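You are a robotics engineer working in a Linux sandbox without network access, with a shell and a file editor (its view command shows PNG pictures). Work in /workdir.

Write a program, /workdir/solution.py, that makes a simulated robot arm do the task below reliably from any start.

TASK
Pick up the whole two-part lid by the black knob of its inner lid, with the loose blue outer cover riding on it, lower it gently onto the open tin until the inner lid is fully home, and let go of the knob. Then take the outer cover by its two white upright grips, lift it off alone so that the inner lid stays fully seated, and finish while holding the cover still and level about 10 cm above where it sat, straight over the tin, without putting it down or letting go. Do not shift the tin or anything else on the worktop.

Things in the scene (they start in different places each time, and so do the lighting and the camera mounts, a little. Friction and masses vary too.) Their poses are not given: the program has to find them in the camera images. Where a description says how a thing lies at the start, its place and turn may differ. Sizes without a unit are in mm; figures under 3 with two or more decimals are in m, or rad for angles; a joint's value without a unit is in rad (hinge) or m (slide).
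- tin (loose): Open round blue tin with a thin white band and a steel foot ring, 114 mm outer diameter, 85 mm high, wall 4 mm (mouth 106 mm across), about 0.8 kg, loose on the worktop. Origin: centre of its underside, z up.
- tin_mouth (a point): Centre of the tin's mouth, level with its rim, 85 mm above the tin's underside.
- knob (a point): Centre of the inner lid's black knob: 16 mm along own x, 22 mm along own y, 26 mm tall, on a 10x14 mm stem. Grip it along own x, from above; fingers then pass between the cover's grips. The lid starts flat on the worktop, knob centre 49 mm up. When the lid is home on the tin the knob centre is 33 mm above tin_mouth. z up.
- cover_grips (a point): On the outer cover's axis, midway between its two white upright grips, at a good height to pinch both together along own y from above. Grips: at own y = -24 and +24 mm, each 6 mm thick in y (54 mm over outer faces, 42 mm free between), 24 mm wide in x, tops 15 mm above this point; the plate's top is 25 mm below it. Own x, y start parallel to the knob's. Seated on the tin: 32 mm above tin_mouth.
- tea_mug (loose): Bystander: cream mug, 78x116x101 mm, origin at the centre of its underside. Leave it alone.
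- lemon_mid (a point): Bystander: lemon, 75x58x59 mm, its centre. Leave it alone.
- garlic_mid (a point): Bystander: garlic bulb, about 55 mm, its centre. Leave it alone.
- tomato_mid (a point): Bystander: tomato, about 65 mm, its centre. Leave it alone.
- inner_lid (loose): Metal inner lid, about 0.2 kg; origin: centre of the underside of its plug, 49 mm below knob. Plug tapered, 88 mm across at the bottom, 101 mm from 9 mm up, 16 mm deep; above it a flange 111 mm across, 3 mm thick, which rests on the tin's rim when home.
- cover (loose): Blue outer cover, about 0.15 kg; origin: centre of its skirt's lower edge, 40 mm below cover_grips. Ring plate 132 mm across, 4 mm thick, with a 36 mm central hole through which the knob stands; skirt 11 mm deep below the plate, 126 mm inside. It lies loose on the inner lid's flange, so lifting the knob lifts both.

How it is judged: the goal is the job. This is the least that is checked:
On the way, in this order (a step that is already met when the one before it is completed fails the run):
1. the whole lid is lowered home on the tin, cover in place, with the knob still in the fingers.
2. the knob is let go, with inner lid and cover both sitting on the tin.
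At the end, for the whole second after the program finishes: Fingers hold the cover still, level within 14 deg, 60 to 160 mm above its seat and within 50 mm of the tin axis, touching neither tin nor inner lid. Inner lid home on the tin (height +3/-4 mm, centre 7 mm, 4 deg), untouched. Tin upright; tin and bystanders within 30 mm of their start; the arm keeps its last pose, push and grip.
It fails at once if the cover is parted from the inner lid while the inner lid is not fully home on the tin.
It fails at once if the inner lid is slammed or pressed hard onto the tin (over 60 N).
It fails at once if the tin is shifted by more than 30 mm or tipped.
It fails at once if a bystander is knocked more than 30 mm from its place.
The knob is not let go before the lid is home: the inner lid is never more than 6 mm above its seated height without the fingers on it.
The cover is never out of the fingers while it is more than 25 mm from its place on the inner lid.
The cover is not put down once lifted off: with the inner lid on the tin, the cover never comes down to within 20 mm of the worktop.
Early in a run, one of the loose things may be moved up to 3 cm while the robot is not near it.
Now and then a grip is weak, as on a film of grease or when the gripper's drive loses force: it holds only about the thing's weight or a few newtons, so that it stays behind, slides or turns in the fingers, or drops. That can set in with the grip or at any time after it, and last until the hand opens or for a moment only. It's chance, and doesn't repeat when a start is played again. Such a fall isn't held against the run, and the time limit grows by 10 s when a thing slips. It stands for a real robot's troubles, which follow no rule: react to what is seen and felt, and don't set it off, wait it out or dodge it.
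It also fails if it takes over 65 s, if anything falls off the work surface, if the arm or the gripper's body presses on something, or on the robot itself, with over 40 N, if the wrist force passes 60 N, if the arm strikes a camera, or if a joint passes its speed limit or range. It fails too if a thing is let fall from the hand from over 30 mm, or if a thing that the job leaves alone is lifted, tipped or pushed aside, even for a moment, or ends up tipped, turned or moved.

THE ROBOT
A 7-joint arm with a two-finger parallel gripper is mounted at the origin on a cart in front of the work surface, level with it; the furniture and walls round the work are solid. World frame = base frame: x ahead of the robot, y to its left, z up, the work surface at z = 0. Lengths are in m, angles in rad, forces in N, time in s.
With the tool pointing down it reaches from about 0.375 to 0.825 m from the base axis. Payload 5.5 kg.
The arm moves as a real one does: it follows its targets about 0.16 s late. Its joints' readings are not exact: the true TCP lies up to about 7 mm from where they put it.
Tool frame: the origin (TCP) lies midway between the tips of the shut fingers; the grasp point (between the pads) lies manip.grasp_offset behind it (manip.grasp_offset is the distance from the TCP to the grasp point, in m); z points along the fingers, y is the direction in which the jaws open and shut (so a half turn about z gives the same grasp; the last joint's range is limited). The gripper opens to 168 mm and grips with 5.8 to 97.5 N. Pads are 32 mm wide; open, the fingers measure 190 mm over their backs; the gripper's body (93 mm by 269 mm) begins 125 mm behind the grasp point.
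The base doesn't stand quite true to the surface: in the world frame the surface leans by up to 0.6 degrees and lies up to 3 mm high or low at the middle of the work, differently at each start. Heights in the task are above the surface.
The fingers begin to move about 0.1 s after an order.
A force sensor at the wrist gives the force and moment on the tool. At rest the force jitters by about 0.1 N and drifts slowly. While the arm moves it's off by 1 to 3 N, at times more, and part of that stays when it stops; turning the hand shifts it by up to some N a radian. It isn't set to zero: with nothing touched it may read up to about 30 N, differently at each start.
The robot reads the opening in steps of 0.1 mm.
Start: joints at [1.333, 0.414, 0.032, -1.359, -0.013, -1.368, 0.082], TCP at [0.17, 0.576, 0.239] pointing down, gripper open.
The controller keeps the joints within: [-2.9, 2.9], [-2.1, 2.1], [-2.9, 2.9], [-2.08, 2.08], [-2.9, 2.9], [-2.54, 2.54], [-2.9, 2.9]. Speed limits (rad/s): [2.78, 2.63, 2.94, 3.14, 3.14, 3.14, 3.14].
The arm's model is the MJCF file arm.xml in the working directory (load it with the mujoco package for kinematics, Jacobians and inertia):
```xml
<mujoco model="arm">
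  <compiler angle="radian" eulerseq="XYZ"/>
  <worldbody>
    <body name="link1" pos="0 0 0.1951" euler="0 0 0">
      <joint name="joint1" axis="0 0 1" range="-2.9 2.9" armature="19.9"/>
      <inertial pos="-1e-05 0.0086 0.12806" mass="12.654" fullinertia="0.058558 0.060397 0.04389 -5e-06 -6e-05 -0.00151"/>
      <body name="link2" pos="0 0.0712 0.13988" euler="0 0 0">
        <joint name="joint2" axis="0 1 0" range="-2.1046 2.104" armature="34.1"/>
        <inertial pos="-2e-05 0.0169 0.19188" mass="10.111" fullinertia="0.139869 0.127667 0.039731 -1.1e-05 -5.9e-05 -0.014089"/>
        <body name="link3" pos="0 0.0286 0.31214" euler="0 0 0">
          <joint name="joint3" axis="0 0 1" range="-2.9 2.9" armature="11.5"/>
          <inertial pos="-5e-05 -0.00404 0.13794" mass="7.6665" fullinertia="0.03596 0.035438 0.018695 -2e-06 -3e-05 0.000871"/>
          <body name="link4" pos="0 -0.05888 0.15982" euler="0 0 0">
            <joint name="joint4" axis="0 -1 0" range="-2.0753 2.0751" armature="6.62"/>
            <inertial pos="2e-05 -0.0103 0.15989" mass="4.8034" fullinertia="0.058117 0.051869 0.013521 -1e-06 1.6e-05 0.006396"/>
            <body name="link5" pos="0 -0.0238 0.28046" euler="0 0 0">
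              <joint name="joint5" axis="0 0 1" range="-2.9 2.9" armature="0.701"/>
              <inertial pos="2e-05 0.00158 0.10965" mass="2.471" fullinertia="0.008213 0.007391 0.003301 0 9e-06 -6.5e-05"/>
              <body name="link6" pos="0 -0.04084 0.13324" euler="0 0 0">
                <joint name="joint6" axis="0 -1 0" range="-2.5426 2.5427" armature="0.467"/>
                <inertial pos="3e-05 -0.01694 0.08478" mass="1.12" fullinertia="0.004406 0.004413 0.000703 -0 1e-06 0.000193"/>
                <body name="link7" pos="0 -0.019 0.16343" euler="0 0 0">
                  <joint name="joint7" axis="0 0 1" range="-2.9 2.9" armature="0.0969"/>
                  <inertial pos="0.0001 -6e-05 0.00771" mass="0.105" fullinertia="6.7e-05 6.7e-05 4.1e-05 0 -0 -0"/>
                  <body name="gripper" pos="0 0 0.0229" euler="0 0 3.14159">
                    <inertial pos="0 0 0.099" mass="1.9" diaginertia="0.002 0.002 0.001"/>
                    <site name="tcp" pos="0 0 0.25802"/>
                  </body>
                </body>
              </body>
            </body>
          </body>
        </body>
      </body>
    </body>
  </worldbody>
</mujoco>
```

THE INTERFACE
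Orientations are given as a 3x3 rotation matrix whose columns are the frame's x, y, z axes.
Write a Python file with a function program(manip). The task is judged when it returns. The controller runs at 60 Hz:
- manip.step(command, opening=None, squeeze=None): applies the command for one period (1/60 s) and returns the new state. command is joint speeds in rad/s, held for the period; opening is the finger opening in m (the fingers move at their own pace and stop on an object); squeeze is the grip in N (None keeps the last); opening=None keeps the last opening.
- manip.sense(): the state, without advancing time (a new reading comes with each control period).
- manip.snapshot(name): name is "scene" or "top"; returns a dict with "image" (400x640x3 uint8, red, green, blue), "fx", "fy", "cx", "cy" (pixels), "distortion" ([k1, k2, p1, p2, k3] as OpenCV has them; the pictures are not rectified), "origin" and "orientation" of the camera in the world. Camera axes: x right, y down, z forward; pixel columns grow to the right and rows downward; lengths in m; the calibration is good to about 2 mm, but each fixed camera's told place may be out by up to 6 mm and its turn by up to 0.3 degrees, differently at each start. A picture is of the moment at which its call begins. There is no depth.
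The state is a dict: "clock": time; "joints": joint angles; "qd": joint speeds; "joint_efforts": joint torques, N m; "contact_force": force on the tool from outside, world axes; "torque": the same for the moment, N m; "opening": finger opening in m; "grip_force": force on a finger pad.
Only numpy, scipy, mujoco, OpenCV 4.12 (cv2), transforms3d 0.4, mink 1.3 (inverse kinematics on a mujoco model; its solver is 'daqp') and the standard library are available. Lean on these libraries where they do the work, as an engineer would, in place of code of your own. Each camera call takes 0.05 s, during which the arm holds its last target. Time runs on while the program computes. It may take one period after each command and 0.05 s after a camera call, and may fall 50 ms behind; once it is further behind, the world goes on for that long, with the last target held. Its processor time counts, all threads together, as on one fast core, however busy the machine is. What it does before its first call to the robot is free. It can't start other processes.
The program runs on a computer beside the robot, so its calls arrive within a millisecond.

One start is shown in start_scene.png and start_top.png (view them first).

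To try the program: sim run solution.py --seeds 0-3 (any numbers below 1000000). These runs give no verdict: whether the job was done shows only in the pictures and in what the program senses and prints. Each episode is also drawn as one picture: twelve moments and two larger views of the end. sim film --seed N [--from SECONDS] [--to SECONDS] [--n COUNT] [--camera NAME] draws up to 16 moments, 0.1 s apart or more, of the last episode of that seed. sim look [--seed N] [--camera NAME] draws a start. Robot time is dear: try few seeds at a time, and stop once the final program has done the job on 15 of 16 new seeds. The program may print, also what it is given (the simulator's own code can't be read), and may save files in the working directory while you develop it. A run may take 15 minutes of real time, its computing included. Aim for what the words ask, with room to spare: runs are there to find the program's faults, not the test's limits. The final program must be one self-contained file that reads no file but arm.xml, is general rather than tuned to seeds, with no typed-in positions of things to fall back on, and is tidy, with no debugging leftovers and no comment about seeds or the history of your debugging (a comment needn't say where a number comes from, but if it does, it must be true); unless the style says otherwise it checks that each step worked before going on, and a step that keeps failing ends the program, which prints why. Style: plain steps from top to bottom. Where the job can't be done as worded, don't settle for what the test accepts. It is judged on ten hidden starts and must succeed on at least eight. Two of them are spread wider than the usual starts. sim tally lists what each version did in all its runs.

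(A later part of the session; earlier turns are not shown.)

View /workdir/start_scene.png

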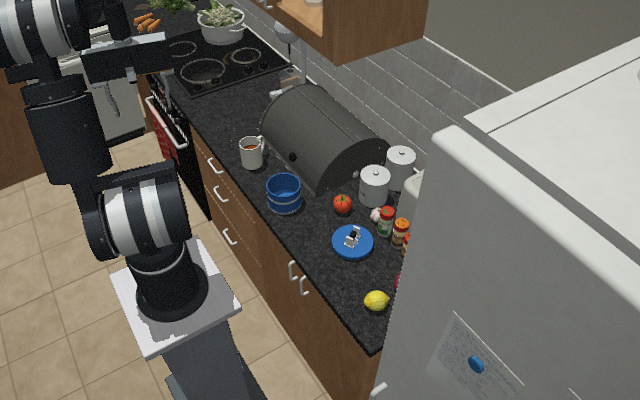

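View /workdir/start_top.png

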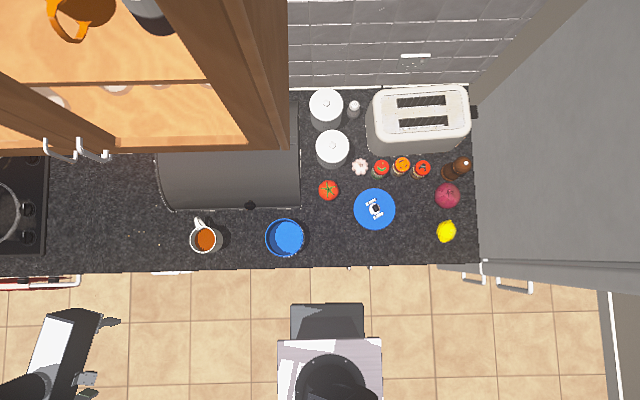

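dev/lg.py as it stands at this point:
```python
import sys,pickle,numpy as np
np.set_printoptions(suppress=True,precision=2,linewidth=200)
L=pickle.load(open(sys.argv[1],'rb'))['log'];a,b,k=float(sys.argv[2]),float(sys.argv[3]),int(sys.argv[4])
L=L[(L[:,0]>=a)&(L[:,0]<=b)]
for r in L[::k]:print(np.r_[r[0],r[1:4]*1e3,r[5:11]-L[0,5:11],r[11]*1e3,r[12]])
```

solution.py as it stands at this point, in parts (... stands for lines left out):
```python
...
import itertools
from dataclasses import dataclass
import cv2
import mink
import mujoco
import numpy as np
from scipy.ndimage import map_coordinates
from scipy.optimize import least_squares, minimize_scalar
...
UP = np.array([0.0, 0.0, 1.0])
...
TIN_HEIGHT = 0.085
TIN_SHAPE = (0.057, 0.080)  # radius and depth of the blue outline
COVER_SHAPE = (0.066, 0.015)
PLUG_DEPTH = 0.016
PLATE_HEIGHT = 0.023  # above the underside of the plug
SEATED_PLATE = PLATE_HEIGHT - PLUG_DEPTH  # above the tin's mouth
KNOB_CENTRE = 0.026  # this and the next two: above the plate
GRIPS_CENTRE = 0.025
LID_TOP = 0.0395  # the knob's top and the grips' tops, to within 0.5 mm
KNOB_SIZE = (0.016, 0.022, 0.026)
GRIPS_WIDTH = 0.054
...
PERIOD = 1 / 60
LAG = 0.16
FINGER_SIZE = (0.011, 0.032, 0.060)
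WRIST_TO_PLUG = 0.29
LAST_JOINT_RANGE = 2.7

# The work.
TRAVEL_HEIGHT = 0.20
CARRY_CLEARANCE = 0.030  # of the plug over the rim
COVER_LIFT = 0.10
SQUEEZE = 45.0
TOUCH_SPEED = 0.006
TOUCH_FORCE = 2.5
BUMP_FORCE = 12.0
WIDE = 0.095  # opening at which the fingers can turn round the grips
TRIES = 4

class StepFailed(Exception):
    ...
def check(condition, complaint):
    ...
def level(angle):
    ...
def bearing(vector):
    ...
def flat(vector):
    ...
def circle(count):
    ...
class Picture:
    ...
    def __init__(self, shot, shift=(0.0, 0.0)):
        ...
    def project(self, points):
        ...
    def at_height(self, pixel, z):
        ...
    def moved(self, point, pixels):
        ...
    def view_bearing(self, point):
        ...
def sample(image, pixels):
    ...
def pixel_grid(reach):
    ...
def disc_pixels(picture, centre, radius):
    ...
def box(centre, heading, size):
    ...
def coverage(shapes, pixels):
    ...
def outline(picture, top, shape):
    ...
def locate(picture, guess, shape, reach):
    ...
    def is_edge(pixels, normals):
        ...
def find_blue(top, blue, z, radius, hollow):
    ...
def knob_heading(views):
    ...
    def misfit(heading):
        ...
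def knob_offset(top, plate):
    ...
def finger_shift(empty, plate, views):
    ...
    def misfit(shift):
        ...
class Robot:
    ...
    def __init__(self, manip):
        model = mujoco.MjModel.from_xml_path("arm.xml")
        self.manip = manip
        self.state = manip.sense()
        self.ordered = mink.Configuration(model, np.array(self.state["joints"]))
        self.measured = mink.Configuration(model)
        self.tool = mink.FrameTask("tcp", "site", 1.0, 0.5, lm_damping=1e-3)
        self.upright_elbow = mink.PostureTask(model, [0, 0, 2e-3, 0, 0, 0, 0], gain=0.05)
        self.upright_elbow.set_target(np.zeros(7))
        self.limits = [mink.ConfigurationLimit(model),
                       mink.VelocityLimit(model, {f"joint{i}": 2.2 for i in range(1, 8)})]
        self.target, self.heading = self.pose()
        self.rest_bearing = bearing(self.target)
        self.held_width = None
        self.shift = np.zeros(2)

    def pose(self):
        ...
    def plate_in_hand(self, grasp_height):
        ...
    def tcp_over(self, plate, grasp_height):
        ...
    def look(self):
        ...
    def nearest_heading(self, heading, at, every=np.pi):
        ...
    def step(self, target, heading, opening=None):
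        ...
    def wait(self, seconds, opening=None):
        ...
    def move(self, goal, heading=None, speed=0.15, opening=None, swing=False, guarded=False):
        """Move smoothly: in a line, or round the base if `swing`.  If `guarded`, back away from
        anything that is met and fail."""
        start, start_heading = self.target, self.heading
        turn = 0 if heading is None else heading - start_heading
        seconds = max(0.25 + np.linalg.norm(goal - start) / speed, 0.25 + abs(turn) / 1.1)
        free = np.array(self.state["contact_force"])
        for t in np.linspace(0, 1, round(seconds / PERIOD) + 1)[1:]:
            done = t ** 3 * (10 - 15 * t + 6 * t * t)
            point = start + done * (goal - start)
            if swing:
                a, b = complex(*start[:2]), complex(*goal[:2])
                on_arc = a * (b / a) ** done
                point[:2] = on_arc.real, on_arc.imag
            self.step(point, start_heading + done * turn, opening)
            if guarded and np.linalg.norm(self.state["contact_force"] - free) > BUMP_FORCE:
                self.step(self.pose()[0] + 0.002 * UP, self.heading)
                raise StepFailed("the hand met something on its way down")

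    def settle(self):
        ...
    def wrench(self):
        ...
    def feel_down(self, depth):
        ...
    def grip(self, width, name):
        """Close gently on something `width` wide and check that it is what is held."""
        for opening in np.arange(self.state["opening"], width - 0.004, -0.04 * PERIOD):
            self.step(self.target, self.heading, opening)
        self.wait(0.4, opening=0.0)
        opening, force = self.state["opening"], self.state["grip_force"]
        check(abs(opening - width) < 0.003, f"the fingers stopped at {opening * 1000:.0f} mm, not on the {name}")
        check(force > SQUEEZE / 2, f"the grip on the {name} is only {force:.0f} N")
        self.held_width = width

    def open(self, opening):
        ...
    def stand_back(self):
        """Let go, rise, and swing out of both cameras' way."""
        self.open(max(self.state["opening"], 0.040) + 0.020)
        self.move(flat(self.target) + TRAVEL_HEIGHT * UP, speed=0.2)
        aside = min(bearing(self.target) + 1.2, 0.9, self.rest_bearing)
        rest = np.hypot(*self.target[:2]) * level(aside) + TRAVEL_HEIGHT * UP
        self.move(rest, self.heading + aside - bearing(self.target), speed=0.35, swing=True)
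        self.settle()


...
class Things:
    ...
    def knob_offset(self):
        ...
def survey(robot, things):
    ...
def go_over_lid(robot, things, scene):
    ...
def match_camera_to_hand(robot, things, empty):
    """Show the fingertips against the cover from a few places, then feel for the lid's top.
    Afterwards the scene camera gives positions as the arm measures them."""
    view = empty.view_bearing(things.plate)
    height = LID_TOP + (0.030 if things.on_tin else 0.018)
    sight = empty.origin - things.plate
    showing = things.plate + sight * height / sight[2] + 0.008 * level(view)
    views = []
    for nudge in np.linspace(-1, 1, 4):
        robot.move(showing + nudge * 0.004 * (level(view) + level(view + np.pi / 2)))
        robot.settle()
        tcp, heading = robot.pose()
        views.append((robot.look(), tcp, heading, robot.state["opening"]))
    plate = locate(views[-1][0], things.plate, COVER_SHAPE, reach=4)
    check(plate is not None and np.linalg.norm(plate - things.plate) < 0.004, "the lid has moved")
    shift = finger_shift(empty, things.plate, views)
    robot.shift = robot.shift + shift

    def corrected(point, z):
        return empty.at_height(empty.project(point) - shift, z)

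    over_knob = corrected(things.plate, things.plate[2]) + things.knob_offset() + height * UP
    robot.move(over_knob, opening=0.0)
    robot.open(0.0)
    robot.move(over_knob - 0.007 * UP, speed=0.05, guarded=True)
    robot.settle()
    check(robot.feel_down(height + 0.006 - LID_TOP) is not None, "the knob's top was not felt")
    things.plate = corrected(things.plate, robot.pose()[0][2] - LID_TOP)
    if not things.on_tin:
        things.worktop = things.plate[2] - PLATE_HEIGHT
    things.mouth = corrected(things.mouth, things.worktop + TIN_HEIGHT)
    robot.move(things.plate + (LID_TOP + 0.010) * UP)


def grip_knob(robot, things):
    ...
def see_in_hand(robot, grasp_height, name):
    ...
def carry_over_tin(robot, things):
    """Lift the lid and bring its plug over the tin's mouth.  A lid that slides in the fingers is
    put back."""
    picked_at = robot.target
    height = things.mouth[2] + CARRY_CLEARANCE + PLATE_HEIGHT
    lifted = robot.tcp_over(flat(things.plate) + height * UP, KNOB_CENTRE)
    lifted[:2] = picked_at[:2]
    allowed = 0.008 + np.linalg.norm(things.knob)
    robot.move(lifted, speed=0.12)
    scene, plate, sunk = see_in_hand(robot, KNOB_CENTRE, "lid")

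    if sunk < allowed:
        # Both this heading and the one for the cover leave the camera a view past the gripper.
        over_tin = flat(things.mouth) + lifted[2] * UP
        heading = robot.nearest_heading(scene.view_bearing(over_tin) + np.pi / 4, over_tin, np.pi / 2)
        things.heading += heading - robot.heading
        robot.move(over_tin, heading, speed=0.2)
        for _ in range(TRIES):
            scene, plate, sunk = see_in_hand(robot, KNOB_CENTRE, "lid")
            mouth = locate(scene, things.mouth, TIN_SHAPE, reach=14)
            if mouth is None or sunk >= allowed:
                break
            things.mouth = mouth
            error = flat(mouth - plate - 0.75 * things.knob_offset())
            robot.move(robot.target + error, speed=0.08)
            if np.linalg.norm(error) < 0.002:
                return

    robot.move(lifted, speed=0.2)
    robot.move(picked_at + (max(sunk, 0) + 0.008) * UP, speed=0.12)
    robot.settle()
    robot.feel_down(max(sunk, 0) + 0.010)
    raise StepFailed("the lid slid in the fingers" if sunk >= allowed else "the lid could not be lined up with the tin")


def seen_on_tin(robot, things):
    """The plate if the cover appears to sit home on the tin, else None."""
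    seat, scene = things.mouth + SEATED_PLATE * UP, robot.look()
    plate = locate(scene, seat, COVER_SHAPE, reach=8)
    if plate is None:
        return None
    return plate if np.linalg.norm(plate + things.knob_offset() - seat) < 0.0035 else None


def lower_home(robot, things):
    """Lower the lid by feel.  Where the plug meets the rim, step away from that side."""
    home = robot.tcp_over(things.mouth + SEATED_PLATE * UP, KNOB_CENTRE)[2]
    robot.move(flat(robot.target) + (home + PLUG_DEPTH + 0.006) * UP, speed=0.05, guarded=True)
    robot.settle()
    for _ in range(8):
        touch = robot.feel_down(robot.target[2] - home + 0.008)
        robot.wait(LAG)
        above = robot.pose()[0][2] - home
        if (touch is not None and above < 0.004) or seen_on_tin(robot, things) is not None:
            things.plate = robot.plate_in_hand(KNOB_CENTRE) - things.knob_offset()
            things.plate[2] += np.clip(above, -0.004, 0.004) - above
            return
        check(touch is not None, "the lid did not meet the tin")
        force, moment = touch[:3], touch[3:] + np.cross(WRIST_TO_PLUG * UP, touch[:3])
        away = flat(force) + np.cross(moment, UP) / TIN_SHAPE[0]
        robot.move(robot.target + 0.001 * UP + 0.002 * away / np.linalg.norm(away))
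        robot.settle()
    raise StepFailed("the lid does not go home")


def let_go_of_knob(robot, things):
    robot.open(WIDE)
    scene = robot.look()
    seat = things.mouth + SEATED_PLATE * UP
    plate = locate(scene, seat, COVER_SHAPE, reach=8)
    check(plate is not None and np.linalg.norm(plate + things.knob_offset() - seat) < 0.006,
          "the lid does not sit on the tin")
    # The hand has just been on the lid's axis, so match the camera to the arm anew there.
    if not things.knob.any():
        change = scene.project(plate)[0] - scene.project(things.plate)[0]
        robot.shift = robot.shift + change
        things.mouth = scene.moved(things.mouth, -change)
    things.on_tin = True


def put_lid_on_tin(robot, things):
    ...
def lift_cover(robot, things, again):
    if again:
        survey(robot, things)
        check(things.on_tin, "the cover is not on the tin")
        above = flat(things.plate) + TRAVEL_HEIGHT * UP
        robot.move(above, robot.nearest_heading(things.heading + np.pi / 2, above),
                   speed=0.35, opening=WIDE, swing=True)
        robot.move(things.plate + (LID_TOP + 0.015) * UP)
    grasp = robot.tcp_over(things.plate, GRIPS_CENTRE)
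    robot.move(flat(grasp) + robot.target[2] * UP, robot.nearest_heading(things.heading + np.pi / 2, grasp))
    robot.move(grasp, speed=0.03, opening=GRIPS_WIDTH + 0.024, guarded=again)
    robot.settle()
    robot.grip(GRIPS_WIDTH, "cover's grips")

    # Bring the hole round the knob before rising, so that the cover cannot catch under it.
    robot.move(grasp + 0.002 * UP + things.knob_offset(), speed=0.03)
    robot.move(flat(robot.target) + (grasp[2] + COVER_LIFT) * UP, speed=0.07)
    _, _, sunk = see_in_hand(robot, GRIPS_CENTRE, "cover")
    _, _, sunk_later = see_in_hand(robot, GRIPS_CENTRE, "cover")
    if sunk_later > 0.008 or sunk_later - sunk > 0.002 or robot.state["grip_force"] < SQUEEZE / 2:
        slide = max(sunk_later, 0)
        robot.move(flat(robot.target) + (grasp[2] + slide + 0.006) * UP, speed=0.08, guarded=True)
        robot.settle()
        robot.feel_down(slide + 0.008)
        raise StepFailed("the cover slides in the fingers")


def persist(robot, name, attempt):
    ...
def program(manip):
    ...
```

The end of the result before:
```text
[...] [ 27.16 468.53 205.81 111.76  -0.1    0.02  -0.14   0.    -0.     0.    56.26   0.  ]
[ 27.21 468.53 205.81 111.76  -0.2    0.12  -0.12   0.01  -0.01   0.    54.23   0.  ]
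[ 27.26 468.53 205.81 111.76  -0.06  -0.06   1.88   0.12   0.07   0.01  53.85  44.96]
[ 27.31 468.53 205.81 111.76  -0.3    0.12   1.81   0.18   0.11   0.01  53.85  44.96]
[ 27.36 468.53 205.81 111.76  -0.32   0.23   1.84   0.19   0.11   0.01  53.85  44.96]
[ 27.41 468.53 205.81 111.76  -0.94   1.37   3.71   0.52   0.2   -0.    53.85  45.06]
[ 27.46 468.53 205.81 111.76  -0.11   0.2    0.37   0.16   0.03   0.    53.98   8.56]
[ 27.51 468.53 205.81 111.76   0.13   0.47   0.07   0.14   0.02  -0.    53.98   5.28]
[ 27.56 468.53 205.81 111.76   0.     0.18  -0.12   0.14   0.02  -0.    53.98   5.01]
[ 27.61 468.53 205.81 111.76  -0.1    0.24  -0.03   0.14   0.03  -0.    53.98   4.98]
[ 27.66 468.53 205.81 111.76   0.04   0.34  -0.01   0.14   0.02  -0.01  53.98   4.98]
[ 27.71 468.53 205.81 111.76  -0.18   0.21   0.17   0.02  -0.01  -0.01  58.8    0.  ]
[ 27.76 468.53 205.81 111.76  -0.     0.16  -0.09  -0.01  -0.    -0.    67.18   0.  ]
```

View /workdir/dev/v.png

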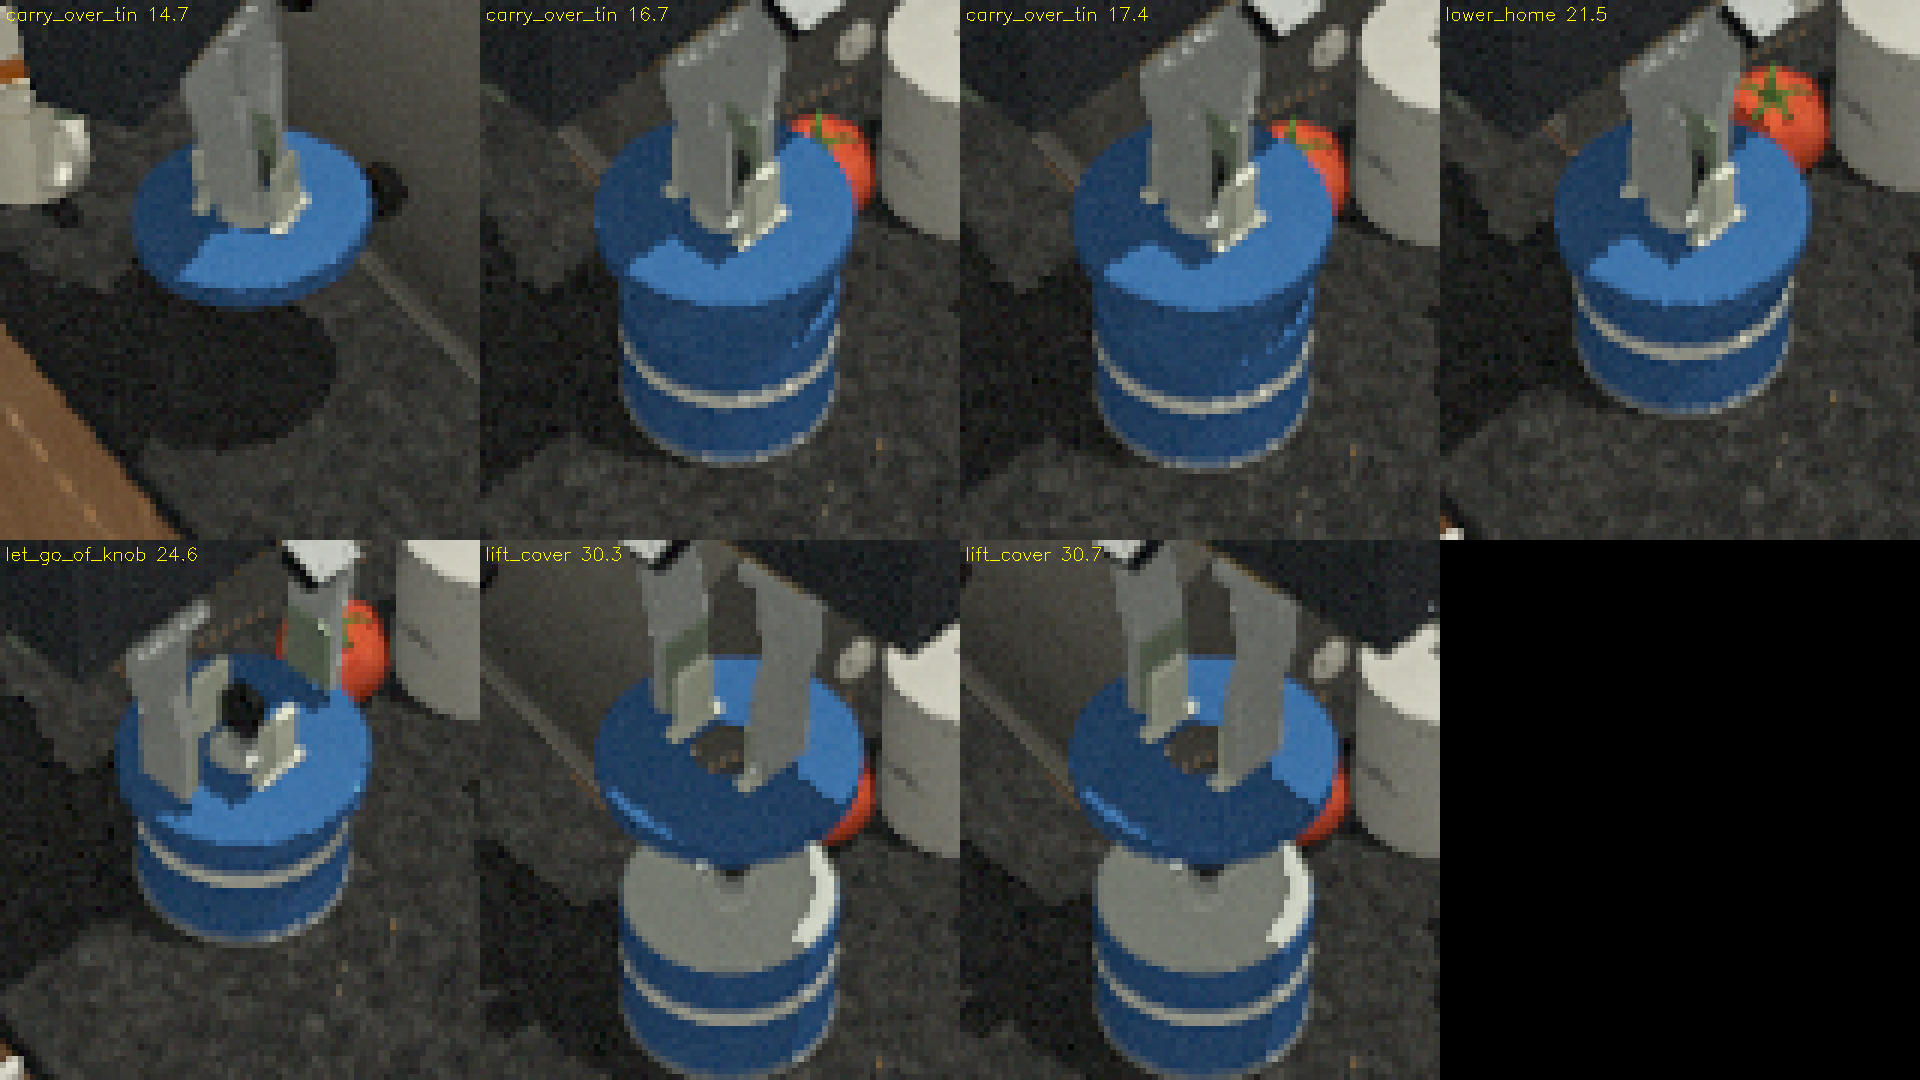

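```bash
cd /workdir; cat > dev/ed1.py <<'E'
s=open('solution.py').read()
def R(a,b):
    global s
    assert s.count(a)==1,a
    s=s.replace(a,b)
R("TRAVEL_HEIGHT = 0.20\n","TRAVEL_HEIGHT = 0.20\nSWING_RADIUS = 0.45  # keeps the wrist clear of the furniture\nPARK_BEARING = 0.95  # out of both cameras' way\n")
R("        self.rest_bearing = bearing(self.target)\n","")
R("""                on_arc = a * (b / a) ** done
""","""                on_arc = a * (b / a) ** done
                on_arc *= (SWING_RADIUS / abs(on_arc)) ** np.sin(np.pi * done)
""")
R("""        aside = min(bearing(self.target) + 1.2, 0.9, self.rest_bearing)
        rest = np.hypot(*self.target[:2]) * level(aside) + TRAVEL_HEIGHT * UP
        self.move(rest, self.heading + aside - bearing(self.target), speed=0.35, swing=True)
""","""        park = SWING_RADIUS * level(PARK_BEARING) + TRAVEL_HEIGHT * UP
        self.move(park, self.heading + PARK_BEARING - bearing(self.target), speed=0.35, swing=True)
""")
R('''"""Let go, rise, and swing out of both cameras' way."""''','''"""Let go, rise, and swing aside."""''')
R('''        for opening in np.arange(self.state["opening"], width - 0.004, -0.04 * PERIOD):
            self.step(self.target, self.heading, opening)
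        self.wait(0.4, opening=0.0)
        opening, force = self.state["opening"], self.state["grip_force"]
        check(abs(opening - width) < 0.003, f"the fingers stopped at {opening * 1000:.0f} mm, not on the {name}")
        check(force > SQUEEZE / 2, f"the grip on the {name} is only {force:.0f} N")
        self.held_width = width
''','''        for _ in range(TRIES):
            for opening in np.arange(self.state["opening"], width - 0.004, -0.04 * PERIOD):
                self.step(self.target, self.heading, opening)
            self.wait(0.4, opening=0.0)
            opening = self.state["opening"]
            check(abs(opening - width) < 0.003,
                  f"the fingers stopped at {opening * 1000:.0f} mm, not on the {name}")
            if self.grip_is_firm():
                self.held_width = width
                return
            print(f"{self.state['clock']:.1f} s: weak grip on the {name}; gripping again")
            self.open(width + 0.020)
        raise StepFailed(f"the grip on the {name} stays weak")

    def grip_is_firm(self):
        return self.state["grip_force"] > SQUEEZE / 2
''')
R("""    height = LID_TOP + (0.030 if things.on_tin else 0.018)
""","""    near_tin = np.linalg.norm(flat(things.plate - things.mouth)) < 0.17
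    height = LID_TOP + (0.035 if near_tin else 0.018)
""")
R("""    allowed = 0.008 + np.linalg.norm(things.knob)
    robot.move(lifted, speed=0.12)
    scene, plate, sunk = see_in_hand(robot, KNOB_CENTRE, "lid")

    if sunk < allowed:
""","""    robot.move(lifted, speed=0.12)
    scene, plate, sunk = see_in_hand(robot, KNOB_CENTRE, "lid")

    holds = sunk < 0.005 + np.linalg.norm(things.knob) and robot.grip_is_firm()
    if holds:
""")
R("""            if mouth is None or sunk >= allowed:
""","""            holds = sunk < 0.010 + np.linalg.norm(things.knob)  # the arm's own error differs here
            if mouth is None or not holds:
""")
R('''"the lid slid in the fingers" if sunk >= allowed else "the lid could not be lined up with the tin"''','''"the lid could not be lined up with the tin" if holds else "the lid is not held firmly"''')
R('''def seen_on_tin(robot, things):
    """The plate if the cover appears to sit home on the tin, else None."""
    seat, scene = things.mouth + SEATED_PLATE * UP, robot.look()
    plate = locate(scene, seat, COVER_SHAPE, reach=8)
    if plate is None:
        return None
    return plate if np.linalg.norm(plate + things.knob_offset() - seat) < 0.0035 else None
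''','''def plate_on_tin(scene, things, tolerance):
    """The plate if the lid appears to be home on the tin, else None."""
    seat = things.mouth + SEATED_PLATE * UP
    plate = locate(scene, seat, COVER_SHAPE, reach=8)
    if plate is None or np.linalg.norm(plate + things.knob_offset() - seat) > tolerance:
        return None
    return plate
''')
R('''        if (touch is not None and above < 0.004) or seen_on_tin(robot, things) is not None:
''','''        # The flange is pushed straight up; the plug's taper is also pushed sideways.
        sideways = touch is not None and np.hypot(*touch[:2]) > 0.6 * touch[2]
        felt_home = touch is not None and above < 0.003
        if not sideways and (felt_home or plate_on_tin(robot.look(), things, 0.0035) is not None):
''')
R('''    seat = things.mouth + SEATED_PLATE * UP
    plate = locate(scene, seat, COVER_SHAPE, reach=8)
    check(plate is not None and np.linalg.norm(plate + things.knob_offset() - seat) < 0.006,
          "the lid does not sit on the tin")
''','''    plate = plate_on_tin(scene, things, 0.006)
    check(plate is not None, "the lid does not sit on the tin")
''')
R('''robot.state["grip_force"] < SQUEEZE / 2:''','''not robot.grip_is_firm():''')
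R('"the cover slides in the fingers"','"the cover is not held firmly"')
open('solution.py','w').write(s)
E
python dev/ed1.py; sim run dev/wrap.py --seeds 4-9
```

```text
seed 4: ran (32.34 s, 0.06 s of it while the program computed)
  peaks (forces smoothed over 0.04 s; joint_speed as a share of its limit): {'wrist_N': 19.52, 'joint_speed': 0.54}
  printed:
     0.0 survey plate [ 485.3 -241.3   23. ] mouth [458.4  98.3  85. ] hd 18 k [0. 0.] sh [0. 0.]
       9.1 feel 5.6/24 z 68.3 (array([-0.5,  0.9,  9.2]), array([24.6, 15.4, -0.2]))
     9.4 match_camera_to_hand plate [ 494.7 -243.9   28.8] mouth [468.9  95.5  90.8] hd 18 k [0. 0.] sh [-3.1  2.1]
       15.2 lid in hand: jaw -0.5 across 0.5 sunk 0.3 open 15.7 F 45
       17.5 lid in hand: jaw 0.3 across -3.0 sunk 1.9 open 15.7 F 45
         loc carry_over_tin 0.057 [-0.3 -0.8]
       18.2 lid in hand: jaw 0.5 across -3.0 sunk 1.8 open 15.7 F 45
         loc carry_over_tin 0.057 [ 0.2 -0.1]
       18.9 lid in hand: jaw 0.4 across -3.0 sunk 1.9 open 15.7 F 45
         loc carry_over_tin 0.057 [-0.1 -0. ]
       24.2 feel 22.3/30 z 112.3 (array([-0.6, -1.4,  9. ]), array([-16.7,  27.8,   1.5]))
         loc let_go_of_knob 0.066 [ 0.3 -0.3]
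    24.9 s: put the lid on the tin: done
       30.6 cover in hand: jaw 0.7 across 0.6 sunk 0.0 open 53.8 F 45
       31.0 cover in hand: jaw 0.6 across 0.5 sunk 0.0 open 53.8 F 45
    31.0 s: lift the cover: done
    data/r002_353.pkl
seed 5: ran (35.05 s)
  peaks (forces smoothed over 0.04 s; joint_speed as a share of its limit): {'wrist_N': 16.7, 'joint_speed': 0.54}
  printed:
     0.0 survey plate [ 538.5 -239.3   23. ] mouth [440.9 160.2  85. ] hd 70 k [0. 0.] sh [0. 0.]
       10.2 feel 12.4/24 z 61.5 (array([-0.9,  1.1, 11.5]), array([38.6, 26.3,  0.3]))
     10.6 match_camera_to_hand plate [ 545.7 -235.9   22. ] mouth [448.7 166.1  84. ] hd 70 k [0. 0.] sh [-1.1  1.8]
       16.5 lid in hand: jaw 0.3 across -0.3 sunk 0.5 open 15.7 F 45
       19.1 lid in hand: jaw 3.5 across -0.5 sunk 2.6 open 15.7 F 45
         loc carry_over_tin 0.057 [-0.  -0.7]
       19.8 lid in hand: jaw 4.0 across -0.8 sunk 3.1 open 15.7 F 45
         loc carry_over_tin 0.057 [-0.3  0. ]
       22.6 feel 6.6/30 z 121.2 (array([-1. , -1.9,  1.8]), array([-46.1,  21.1,   1. ]))
       24.3 feel 4.2/24 z 118.3 (array([-0.4, -2. ,  2.1]), array([-53.9,  13.8,  -0.2]))
       26.9 feel 9.3/21 z 109.6 (array([-1.1, -1.5,  5. ]), array([-27. ,  23. ,  -0.7]))
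         loc lower_home 0.066 [0.5 1. ]
         loc let_go_of_knob 0.066 [0.6 1. ]
    27.6 s: put the lid on the tin: done
       33.3 cover in hand: jaw -0.7 across 1.0 sunk 0.2 open 53.8 F 45
       33.7 cover in hand: jaw -0.6 across 1.1 sunk 0.3 open 53.8 F 45
    33.7 s: lift the cover: done
    data/r004_351.pkl
seed 6: ran (30.78 s)
  peaks (forces smoothed over 0.04 s; joint_speed as a share of its limit): {'wrist_N': 16.7, 'joint_speed': 0.54}
  printed:
     0.0 survey plate [495.8 172.6  23. ] mouth [547.1 -78.8  85. ] hd 155 k [0. 0.] sh [0. 0.]
       8.2 feel 6.3/24 z 67.5 (array([-0.4, -1. ,  6.9]), array([-24.9,  12.7,   0.8]))
     8.6 match_camera_to_hand plate [494.3 167.8  28. ] mouth [545.2 -82.6  90. ] hd 155 k [0. 0.] sh [-0.2  0. ]
       13.5 lid in hand: jaw -0.7 across -0.4 sunk 0.4 open 15.7 F 45
       15.4 lid in hand: jaw -3.9 across -0.0 sunk 3.1 open 15.7 F 45
         loc carry_over_tin 0.057 [-0.1  0. ]
       16.1 lid in hand: jaw -4.1 across 0.0 sunk 3.2 open 15.7 F 45
         loc carry_over_tin 0.057 [ 0.  -0.2]
       20.2 feel 14.9/30 z 119.0 (array([-1.3, -1.4,  2.1]), array([-38.5,  32.4,   0.7]))
       22.7 feel 8.6/16 z 111.4 (array([-1.7,  0.8, 10.8]), array([19.9, 25.6,  0.3]))
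         loc let_go_of_knob 0.066 [-0.5 -1.3]
    23.4 s: put the lid on the tin: done
       29.1 cover in hand: jaw 0.0 across 1.4 sunk -1.0 open 53.8 F 45
       29.4 cover in hand: jaw -0.0 across 1.0 sunk -0.7 open 53.8 F 45
    29.4 s: lift the cover: done
    data/r005_356.pkl
seed 7: ran (35.9 s)
  peaks (forces smoothed over 0.04 s; joint_speed as a share of its limit): {'wrist_N': 18.74, 'joint_speed': 0.54}
  printed:
     0.0 survey plate [445.5 186.3  23. ] mouth [ 540.1 -135.5   85. ] hd 97 k [0. 0.] sh [0. 0.]
       8.3 feel 7.2/24 z 66.6 (array([-0.6, -0.2,  6. ]), array([ 0.8, 19.7, -0. ]))
     8.7 match_camera_to_hand plate [449.9 187.8  27.1] mouth [ 543.9 -134.2   89.1] hd 97 k [0. 0.] sh [-0.7  1.7]
    12.9 s: weak grip on the knob; gripping again
    14.1 s: weak grip on the knob; gripping again
    15.3 s: weak grip on the knob; gripping again
       18.0 lid in hand: jaw 1.5 across 0.2 sunk 1.0 open 15.7 F 45
       20.3 lid in hand: jaw 1.0 across -4.9 sunk 4.4 open 15.7 F 45
         loc carry_over_tin 0.057 [-0.  -0.1]
       21.0 lid in hand: jaw 0.6 across -4.6 sunk 3.9 open 15.7 F 45
         loc carry_over_tin 0.057 [0.5 0.3]
       25.3 feel 16.2/30 z 116.8 (array([-0.9, -1.7,  1.9]), array([-44.4,  26.6,   0.1]))
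       27.8 feel 8.6/15 z 109.2 (array([-0.6, -0.7,  6. ]), array([ 1.9, 13.5,  0.7]))
         loc let_go_of_knob 0.066 [-0.1 -0.7]
    28.5 s: put the lid on the tin: done
       34.2 cover in hand: jaw 0.3 across 0.8 sunk 0.8 open 53.8 F 45
       34.5 cover in hand: jaw 0.3 across 0.9 sunk 0.9 open 53.8 F 45
    34.5 s: lift the cover: done
    data/r003_357.pkl
seed 8: ran (32.75 s)
  peaks (forces smoothed over 0.04 s; joint_speed as a share of its limit): {'wrist_N': 21.16, 'joint_speed': 0.54}
  printed:
     0.0 survey plate [ 516.2 -124.1   23. ] mouth [462.7 252.7  85. ] hd 120 k [0. 0.] sh [0. 0.]
       9.5 feel 9.5/24 z 64.4 (array([-1.6,  1.1, 12.5]), array([28.7, 38. , -0.7]))
     9.8 match_camera_to_hand plate [ 515.2 -119.5   24.9] mouth [461.9 258.6  86.9] hd 120 k [0. 0.] sh [1.1 1.2]
       14.9 lid in hand: jaw 0.6 across -0.5 sunk 0.7 open 15.7 F 45
       17.5 lid in hand: jaw 5.2 across 0.6 sunk 2.8 open 15.7 F 45
         loc carry_over_tin 0.057 [ 0.  -0.1]
       18.2 lid in hand: jaw 5.4 across 0.8 sunk 2.8 open 15.7 F 45
         loc carry_over_tin 0.057 [-0.3 -0. ]
       22.0 feel 13.1/30 z 117.6 (array([-0. , -1.9,  1.9]), array([-49.6,   1.8,   0.3]))
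       24.6 feel 9.6/18 z 109.0 (array([ 0.6, -1.4,  5. ]), array([-24.6,   3.9,   0.5]))
         loc let_go_of_knob 0.066 [0.2 0.1]
    25.3 s: put the lid on the tin: done
       31.0 cover in hand: jaw -1.5 across -0.8 sunk -1.3 open 53.8 F 45
       31.4 cover in hand: jaw -1.5 across -1.0 sunk -1.4 open 53.8 F 45
    31.4 s: lift the cover: done
    data/r006_388.pkl
seed 9: ran (54.67 s)
  peaks (forces smoothed over 0.04 s; joint_speed as a share of its limit): {'wrist_N': 24.32, 'joint_speed': 0.54}
  printed:
     0.0 survey plate [485.3  47.7  23. ] mouth [ 454.2 -271.1   85. ] hd 56 k [0. 0.] sh [0. 0.]
       9.1 feel 9.9/24 z 63.9 (array([-1.1,  0.4, 11. ]), array([18.8, 33.3,  0.1]))
     9.4 match_camera_to_hand plate [489.6  40.5  24.4] mouth [ 457.8 -276.7   86.4] hd 56 k [0. 0.] sh [-2.3 -0.4]
       15.6 lid in hand: jaw -7.8 across 0.1 sunk 7.9 open 15.7 F 45
       19.3 feel 9.9/18 z 45.3 (array([-2.3,  1.5, 19.1]), array([37. , 81.7,  0.1]))
    19.3 s: put the lid on the tin: the lid is not held firmly
     22.4 survey plate [488.7  39.1  24.4] mouth [ 457.9 -276.7   86.4] hd 57 k [0. 0.] sh [-2.3 -0.4]
       32.1 feel 11.3/24 z 63.9 (array([-1.2,  0.6, 12.6]), array([22. , 39.2,  0.1]))
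     32.4 match_camera_to_hand plate [488.3  39.6  24.4] mouth [ 457.6 -276.4   86.4] hd 57 k [0. 0.] sh [-2.1 -0.4]
       38.7 lid in hand: jaw -1.9 across 0.1 sunk 1.9 open 15.7 F 45
       40.9 lid in hand: jaw -4.2 across 0.2 sunk 3.9 open 15.7 F 45
         loc carry_over_tin 0.057 [-0.4 -0.4]
       41.5 lid in hand: jaw -4.3 across 0.3 sunk 3.9 open 15.7 F 45
         loc carry_over_tin 0.057 [ 0.1 -0.1]
       46.5 feel 20.3/30 z 110.0 (array([-0.1,  1.7,  5.5]), array([23.1,  1.2,  0.3]))
         loc let_go_of_knob 0.066 [1.5 0.9]
    47.2 s: put the lid on the tin: done
       53.0 cover in hand: jaw 0.5 across 0.5 sunk 0.0 open 53.8 F 45
       53.3 cover in hand: jaw 0.3 across 0.4 sunk -0.1 open 53.8 F 45
    53.3 s: lift the cover: done
    data/r007_396.pkl
seed 4 drawn, picture: /workdir/pics/film_21_4.png
seed 5 drawn, picture: /workdir/pics/film_21_5.png
seed 6 drawn, picture: /workdir/pics/film_21_6.png
seed 7 drawn, picture: /workdir/pics/film_21_7.png
seed 8 drawn, picture: /workdir/pics/film_21_8.png
seed 9 drawn, picture: /workdir/pics/film_21_9.png
6 run
```

```bash
cd /workdir; python dev/lg.py data/r003_357.pkl 12.3 16.7 4 | awk '{print}' | cut -c1-110;echo; python dev/lg.py data/r007_396.pkl 13.6 15.6 4
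cat > dev/t4.py <<'E'
import sys;sys.path.insert(0,'.')
from solution import *
import pickle,glob
np.set_printoptions(suppress=True,precision=2,linewidth=200)
def prof(P,c,shape):
    pixels,normals=outline(P,c,shape);across=np.linspace(-1.5,1.5,13)
    i,n,f=(sample(P.blue,pixels+d*normals) for d in(-1.5,1.5,4));seen=i*(1-np.maximum(n,f))>.6
    tint=sample(P.tint,pixels[:,None]+across[:,None]*normals[:,None])
    share=np.clip((tint-tint[:,-1:])/np.maximum(tint[:,:1]-tint[:,-1:],1),0,1);e=np.trapezoid(share,across,axis=1)-1.5
    sec=np.round(np.arctan2(normals[:,1],normals[:,0])/(np.pi/4)).astype(int)%8
    return np.array([np.median(e[seen&(sec==k)]) if (seen&(sec==k)).sum()>1 else np.nan for k in range(8)]),seen.mean()
print('sectors: right, RB, bottom, LB, left, LT, top, RT')
for f in sorted(glob.glob('data/r*.pkl')):
    D=pickle.load(open(f,'rb'));C=[s for s in D['shots'] if s[0]=='carry_over_tin'];print(f)
    for s in (C[0],C[-1]):
        P=Picture(s[2],s[5]);c=locate(P,s[3][0]-.0145*UP,COVER_SHAPE,8);print('  cover',*prof(P,c,COVER_SHAPE))
    g=c.copy();g[2]-=.053;t=locate(P,g,TIN_SHAPE,8);print('  tin  ',*prof(P,t,TIN_SHAPE))
    s=D['shots'][1];P0=Picture(s[2],C[-1][5]);t0=locate(P0,t,TIN_SHAPE,12);print('  tin0 ',*prof(P0,t0,TIN_SHAPE),(t-t0)*1e3)
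E
python dev/t4.py
```

```text
[ 12.3  449.93 187.77  41.62   0.     0.     0.     0.     0.     0.    24.26   0.  ]
[ 12.37 449.93 187.77  41.62  -0.12  -0.05   0.02   0.01   0.     0.01  21.59   0.  ]
[ 12.43 449.93 187.77  41.62  -0.13  -0.07   0.01  -0.     0.     0.    18.92   0.  ]
[ 12.5  449.93 187.77  41.62  -0.13   0.26  -0.1    0.16   0.07  -0.02  16.26   8.99]
[ 12.57 449.93 187.77  41.62  -0.37  -0.09   4.01   0.16   0.21   0.02  15.88  44.96]
[ 12.63 449.93 187.77  41.62  -0.27  -0.26   3.94   0.16   0.2    0.02  15.88  44.96]
[ 12.7  449.93 187.77  41.62   0.29   1.2    2.04   0.51  -0.06   0.    15.88  28.57]
[ 12.77 449.93 187.77  41.62   0.06   0.7    0.93   0.36   0.01  -0.01  15.88  18.98]
[ 12.83 449.93 187.77  41.62   0.02   0.56   1.15   0.36   0.02  -0.    15.88  18.54]
[ 12.9  449.93 187.77  41.62   0.14   0.71   1.05   0.35   0.03  -0.01  15.88  18.52]
[ 12.97 449.93 187.77  41.62   0.06   0.57   1.04   0.36   0.01   0.    15.88  18.52]
[ 13.03 449.93 187.77  41.62   0.02   0.27   0.05   0.01  -0.01   0.01  23.37   0.  ]
[ 13.1  449.93 187.77  41.62  -0.13   0.12  -0.05   0.01  -0.    -0.01  32.64   0.  ]
[ 13.17 449.93 187.77  41.62  -0.06   0.15   0.27   0.01   0.     0.    35.18   0.  ]
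[ 13.23 449.93 187.77  41.62  -0.16   0.19   0.06   0.    -0.     0.01  35.18   0.  ]
[ 13.3  449.93 187.77  41.62  -0.02   0.2    0.14   0.01   0.    -0.    32.51   0.  ]
[ 13.37 449.93 187.77  41.62  -0.09   0.03   0.19   0.01   0.01   0.    29.84   0.  ]
[ 13.43 449.93 187.77  41.62  -0.06  -0.06   0.12   0.01   0.     0.01  27.18   0.  ]
[ 13.5  449.93 187.77  41.62   0.02   0.24   0.23  -0.    -0.    -0.    24.64   0.  ]
[ 13.57 449.93 187.77  41.62   0.03   0.09   0.1    0.    -0.     0.01  21.97   0.  ]
[ 13.63 449.93 187.77  41.62  -0.06   0.07   0.21   0.     0.01   0.01  19.3    0.  ]
[ 13.7  449.93 187.77  41.62  -0.03   0.22   0.09   0.    -0.     0.    16.64   0.  ]
[ 13.77 449.93 187.77  41.62  -0.6    0.36   6.41   0.45   0.21   0.04  15.88  44.96]
[ 13.83 449.93 187.77  41.62  -0.6    0.36   6.34   0.45   0.22   0.03  15.88  44.96]
[ 13.9  449.93 187.77  41.62  -0.68   0.42   6.27   0.44   0.22   0.02  15.88  44.96]
[ 13.97 449.93 187.77  41.62   0.09  -0.05  -0.23   0.12  -0.02  -0.    16.     8.75]
[ 14.03 449.93 187.77  41.62   0.18  -0.17  -0.57   0.03  -0.03   0.    16.     6.89]
[ 14.1  449.93 187.77  41.62   0.19  -0.19  -0.57   0.03  -0.03   0.    16.     6.8 ]
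[ 14.17 449.93 187.77  41.62   0.16  -0.32  -0.43   0.03  -0.03   0.    16.     6.79]
[ 14.23 449.93 187.77  41.62  -0.03   0.09   0.1    0.01  -0.     0.01  23.49   0.  ]
[ 14.3  449.93 187.77  41.62  -0.     0.11   0.02   0.01  -0.     0.01  32.64   0.  ]
[ 14.37 449.93 187.77  41.62  -0.15   0.15  -0.14   0.01  -0.     0.    35.18   0.  ]
[ 14.43 449.93 187.77  41.62  -0.14  -0.     0.04   0.01  -0.     0.    35.18   0.  ]
[ 14.5  449.93 187.77  41.62  -0.1    0.04  -0.02   0.01   0.01   0.01  32.51   0.  ]
[ 14.57 449.93 187.77  41.62  -0.07   0.04   0.05   0.01  -0.     0.    29.84   0.  ]
[ 14.63 449.93 187.77  41.62  -0.09   0.01   0.07   0.    -0.     0.01  27.18   0.  ]
[ 14.7  449.93 187.77  41.62  -0.09   0.12  -0.06   0.     0.     0.    24.64   0.  ]
[ 14.77 449.93 187.77  41.62  -0.07   0.04   0.06   0.     0.     0.01  21.97   0.  ]
[ 14.83 449.93 187.77  41.62  -0.15   0.02  -0.13   0.01   0.     0.01  19.3    0.  ]
[ 14.9  449.93 187.77  41.62  -0.04   0.2    0.09   0.01   0.01  -0.    16.64   0.  ]
[ 14.97 449.93 187.77  41.62  -0.71   0.38   6.42   0.47   0.24   0.03  15.88  44.96]
[ 15.03 449.93 187.77  41.62  -0.79   0.39   6.37   0.47   0.24   0.04  15.88  44.96]
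[ 15.1  449.93 187.77  41.62  -0.78   0.45   6.31   0.45   0.25   0.04  15.88  44.96]
[ 15.17 449.93 187.77  41.62  -0.11   0.55   1.08   0.33   0.03   0.    16.    17.51]
[ 15.23 449.93 187.77  41.62  -0.09   0.45   0.82   0.3    0.02  -0.    16.    16.13]
[ 15.3  449.93 187.77  41.62  -0.12   0.47   0.93   0.3    0.02  -0.01  16.    16.05]
[ 15.37 449.93 187.77  41.62  -0.03   0.48   0.98   0.3    0.02  -0.    16.    16.05]
[ 15.43 449.93 187.77  41.62  -0.21   0.06  -0.17  -0.     0.01   0.01  23.37   0.  ]
[ 15.5  449.93 187.77  41.62  -0.07   0.21  -0.05   0.01  -0.     0.01  32.64   0.  ]
[ 15.57 449.93 187.77  41.62  -0.15   0.17   0.1    0.     0.    -0.    35.18   0.  ]
[ 15.63 449.93 187.77  41.62  -0.15   0.08  -0.08   0.01  -0.     0.    35.18   0.  ]
[ 15.7  449.93 187.77  41.62  -0.12  -0.    -0.1    0.01   0.     0.01  32.51   0.  ]
[ 15.77 449.93 187.77  41.62  -0.18   0.08  -0.02  -0.    -0.     0.    29.84   0.  ]
[ 15.83 449.93 187.77  41.62  -0.06   0.11  -0.04   0.01   0.01   0.01  27.18   0.  ]
[ 15.9  449.93 187.77  41.62  -0.11   0.1   -0.04   0.01   0.01   0.    24.64   0.  ]
[ 15.97 449.93 187.77  41.62  -0.24   0.12  -0.04   0.01   0.    -0.    21.97   0.  ]
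[ 16.03 449.93 187.77  41.62  -0.14   0.26   0.04   0.01   0.     0.    19.3    0.  ]
[ 16.1  449.93 187.77  41.62  -0.28   0.14  -0.01  -0.     0.01   0.01  16.64   0.  ]
[ 16.17 449.93 187.77  41.62  -0.99   0.62   6.39   0.46   0.25   0.04  15.88  44.96]
[ 16.23 449.93 187.77  41.62  -0.77   0.5    6.24   0.47   0.24   0.04  15.88  44.96]
[ 16.3  449.93 187.77  41.62  -0.99   0.59   6.28   0.46   0.25   0.03  15.88  44.96]
[ 16.37 449.93 187.77  41.62  -0.79   0.62   6.23   0.47   0.24   0.04  15.88  44.96]
[ 16.43 449.93 187.77  41.62  -0.9    0.56   6.3    0.46   0.26   0.04  15.88  44.96]
[ 16.5  449.93 187.77  41.65  -0.88   0.53   6.28   0.45   0.25   0.04  15.88  44.96]
[ 16.57 449.93 187.77  42.19  -0.84   0.52   6.28   0.46   0.25   0.04  15.88  44.96]
[ 16.63 449.93 187.77  44.01  -0.85   0.46   6.32   0.46   0.25   0.04  15.88  44.96]
[ 16.7  449.93 187.77  47.58  -0.76   0.52   6.21   0.46   0.25   0.03  15.88  44.96]

[ 13.6  489.65  40.48  38.94   0.     0.     0.     0.     0.     0.    21.59   0.  ]
[ 13.67 489.65  40.48  38.94   0.98   0.61  -0.24   0.16  -0.22   0.01  18.92   0.52]
[ 13.73 489.65  40.48  38.94   0.87   0.73   0.22   0.19  -0.16   0.    16.26   0.45]
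[ 13.8  489.65  40.48  38.94   0.32   0.42   0.74   0.08  -0.06   0.    15.75  45.  ]
[ 13.87 489.65  40.48  38.94   0.41   0.47   0.55   0.09  -0.06   0.    15.75  45.  ]
[ 13.93 489.65  40.48  38.94   0.37   0.26   0.53   0.07  -0.06   0.    15.75  45.  ]
[ 14.   489.65  40.48  38.94   0.4    0.39   0.66   0.08  -0.06   0.01  15.75  45.  ]
[ 14.07 489.65  40.48  38.94   0.28   0.25   0.6    0.08  -0.06  -0.    15.75  45.  ]
[ 14.13 489.65  40.48  38.96   0.39   0.4    0.56   0.09  -0.05   0.01  15.75  45.  ]
[ 14.2  489.65  40.48  39.5    0.29   0.3    0.58   0.08  -0.05  -0.    15.75  45.  ]
[ 14.27 489.65  40.48  41.32   0.3    0.47   0.61   0.09  -0.06   0.    15.75  45.  ]
[ 14.33 489.65  40.48  44.9    0.47   0.35   0.6    0.08  -0.06   0.    15.75  45.  ]
[ 14.4  489.65  40.48  50.43   1.68   0.    -4.9    0.03  -0.21   0.01  15.75  45.  ]
[ 14.47 489.65  40.48  57.9   -0.98  -0.    -6.29  -0.03   0.14   0.    15.75  45.  ]
[ 14.53 489.65  40.48  67.09  -0.2    0.55  -5.88  -0.02   0.11  -0.    15.75  45.  ]
[ 14.6  489.65  40.48  77.64   0.34  -0.11  -5.05  -0.01  -0.     0.    15.75  45.  ]
[ 14.67 489.65  40.48  89.08   0.15   0.32  -4.47  -0.    -0.06  -0.    15.75  45.  ]
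[ 14.73 489.65  40.48 100.87   0.44   0.57  -4.49   0.01  -0.06  -0.    15.75  45.  ]
[ 14.8  489.65  40.48 112.44   0.19  -0.05  -4.35   0.01  -0.02   0.    15.75  45.  ]
[ 14.87 489.65  40.48 123.26   0.5    0.12  -3.28  -0.    -0.     0.    15.75  45.  ]
[ 14.93 489.65  40.48 132.83   0.55   0.26  -3.66  -0.     0.    -0.    15.75  45.  ]
[ 15.   489.65  40.48 140.76   0.87   1.22  -3.36  -0.01  -0.     0.01  15.75  45.  ]
[ 15.07 489.65  40.48 146.79   0.04   1.41  -4.01  -0.    -0.     0.    15.75  45.  ]
[ 15.13 489.65  40.48 150.84   0.38   0.59  -2.51  -0.    -0.     0.01  15.75  45.  ]
[ 15.2  489.65  40.48 153.07  -0.28   0.63  -1.67   0.    -0.01  -0.    15.88  26.05]
[ 15.27 489.65  40.48 153.87   1.42   0.11  -3.21  -0.02  -0.17  -0.    15.75  45.  ]
[ 15.33 489.65  40.48 153.94  -0.21   0.21  -3.77   0.01   0.     0.    15.75  45.  ]
[ 15.4  489.65  40.48 153.94   0.01   0.25  -3.66  -0.01  -0.01   0.    15.75  45.  ]
[ 15.47 489.65  40.48 153.94  -0.13   0.07  -4.28  -0.     0.    -0.    15.75  45.  ]
[ 15.53 489.65  40.48 153.94  -0.02   0.22  -3.98  -0.01   0.    -0.    15.75  45.  ]
[ 15.6  489.65  40.48 153.94   0.09   0.3   -4.02  -0.     0.    -0.    15.75  45.  ]
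sectors: right, RB, bottom, LB, left, LT, top, RT
data/r000_252.pkl
  cover [-0.25 -0.08 -0.04 -0.12 -0.12 -0.05 -0.06 -0.11] 0.8555555555555555
  cover [-0.2  -0.29   nan -0.45 -0.24 -0.03  0.06 -0.15] 0.5666666666666667
  tin   [-0.02 -0.07  0.04  0.   -0.1    nan   nan   nan] 0.5444444444444444
  tin0  [-0.02 -0.07  0.01  0.04 -0.07 -0.02  0.02  0.03] 1.0 [-0.28  0.1   0.  ]
data/r001_253.pkl
  cover [-0.08 -0.02 -0.07 -0.16 -0.08 -0.05 -0.24 -0.18] 0.8
  cover [ 0.02  0.16   nan -0.03 -0.09  0.14 -0.15 -0.03] 0.5666666666666667
  tin   [ 0.1  -0.02 -0.02  0.01  0.1    nan   nan   nan] 0.5777777777777777
  tin0  [0.32 0.17 0.2  0.19 0.22 0.25 0.17 0.32] 1.0 [-0.5  -1.33  0.  ]
data/r002_353.pkl
  cover [ 0.02 -0.18  0.04 -0.15 -0.41   nan   nan -0.27] 0.7
  cover [-0.27 -0.63   nan -0.29 -0.13 -0.04 -0.11 -0.11] 0.5555555555555556
  tin   [-0.01  0.01  0.02 -0.03  0.02   nan   nan   nan] 0.5555555555555556
  tin0  [0.01 0.26 0.17 0.04 0.12 0.17 0.3  0.17] 1.0 [-0.51 -0.96  0.  ]
data/r003_357.pkl
  cover [-0.49 -0.19  0.03 -0.22 -0.02 -0.16  0.08 -0.05] 0.8555555555555555
  cover [-0.36 -0.12   nan -0.15 -0.31 -0.05 -0.05 -0.03] 0.5777777777777777
  tin   [ 0.01 -0.11  0.06  0.03 -0.05   nan   nan   nan] 0.5333333333333333
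  tin0  [ 0.03 -0.04  0.06  0.02 -0.02 -0.03  0.14 -0.14] 1.0 [0.28 0.13 0.  ]
data/r004_351.pkl
  cover [-0.18 -0.22  0.   -0.04 -0.29 -0.07 -0.12   nan] 0.7555555555555555
  cover [-0.23 -0.02   nan -0.5  -0.03 -0.03  0.   -0.02] 0.5666666666666667
  tin   [-0.12  0.09  0.01 -0.05  0.07   nan   nan   nan] 0.5555555555555556
  tin0  [-0.03  0.12  0.12 -0.03  0.18  0.11  0.1   0.07] 1.0 [-0.31 -0.7   0.  ]
data/r005_356.pkl
  cover [-0.39 -0.23 -0.03 -0.31 -0.21 -0.13 -0.27 -0.2 ] 0.8888888888888888
  cover [-0.03 -0.46   nan -0.44 -0.33  0.1   0.26 -0.33] 0.5777777777777777
  tin   [-0.02  0.01  0.07 -0.04  0.02   nan   nan   nan] 0.5444444444444444
  tin0  [ 0.16  0.02  0.12 -0.05  0.08  0.05  0.02 -0.04] 1.0 [-0.11 -0.16  0.  ]
data/r006_388.pkl
  cover [-0.23 -0.31 -0.06 -0.31 -0.23 -0.22 -0.32 -0.21] 0.8666666666666667
  cover [-0.68 -0.81   nan -0.24 -0.08 -0.09  0.17 -0.04] 0.5777777777777777
  tin   [-0.12 -0.02  0.03 -0.05 -0.1    nan   nan  0.2 ] 0.5888888888888889
  tin0  [ 0.   -0.05  0.14 -0.07  0.11  0.01  0.    0.04] 1.0 [-0.22 -0.17  0.  ]
data/r007_396.pkl
  cover [-0.26 -0.32 -0.05 -0.18 -0.29 -0.28   nan -0.34] 0.8222222222222222
  cover [-0.02 -0.51   nan -0.1  -0.39 -0.03  0.08 -0.11] 0.5444444444444444
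  tin   [ 0.11 -0.04  0.02  0.02 -0.04   nan   nan   nan] 0.4888888888888889
  tin0  [ 0.04  0.07  0.14 -0.01  0.09  0.11  0.    0.11] 1.0 [-0.26 -0.36  0.  ]
```

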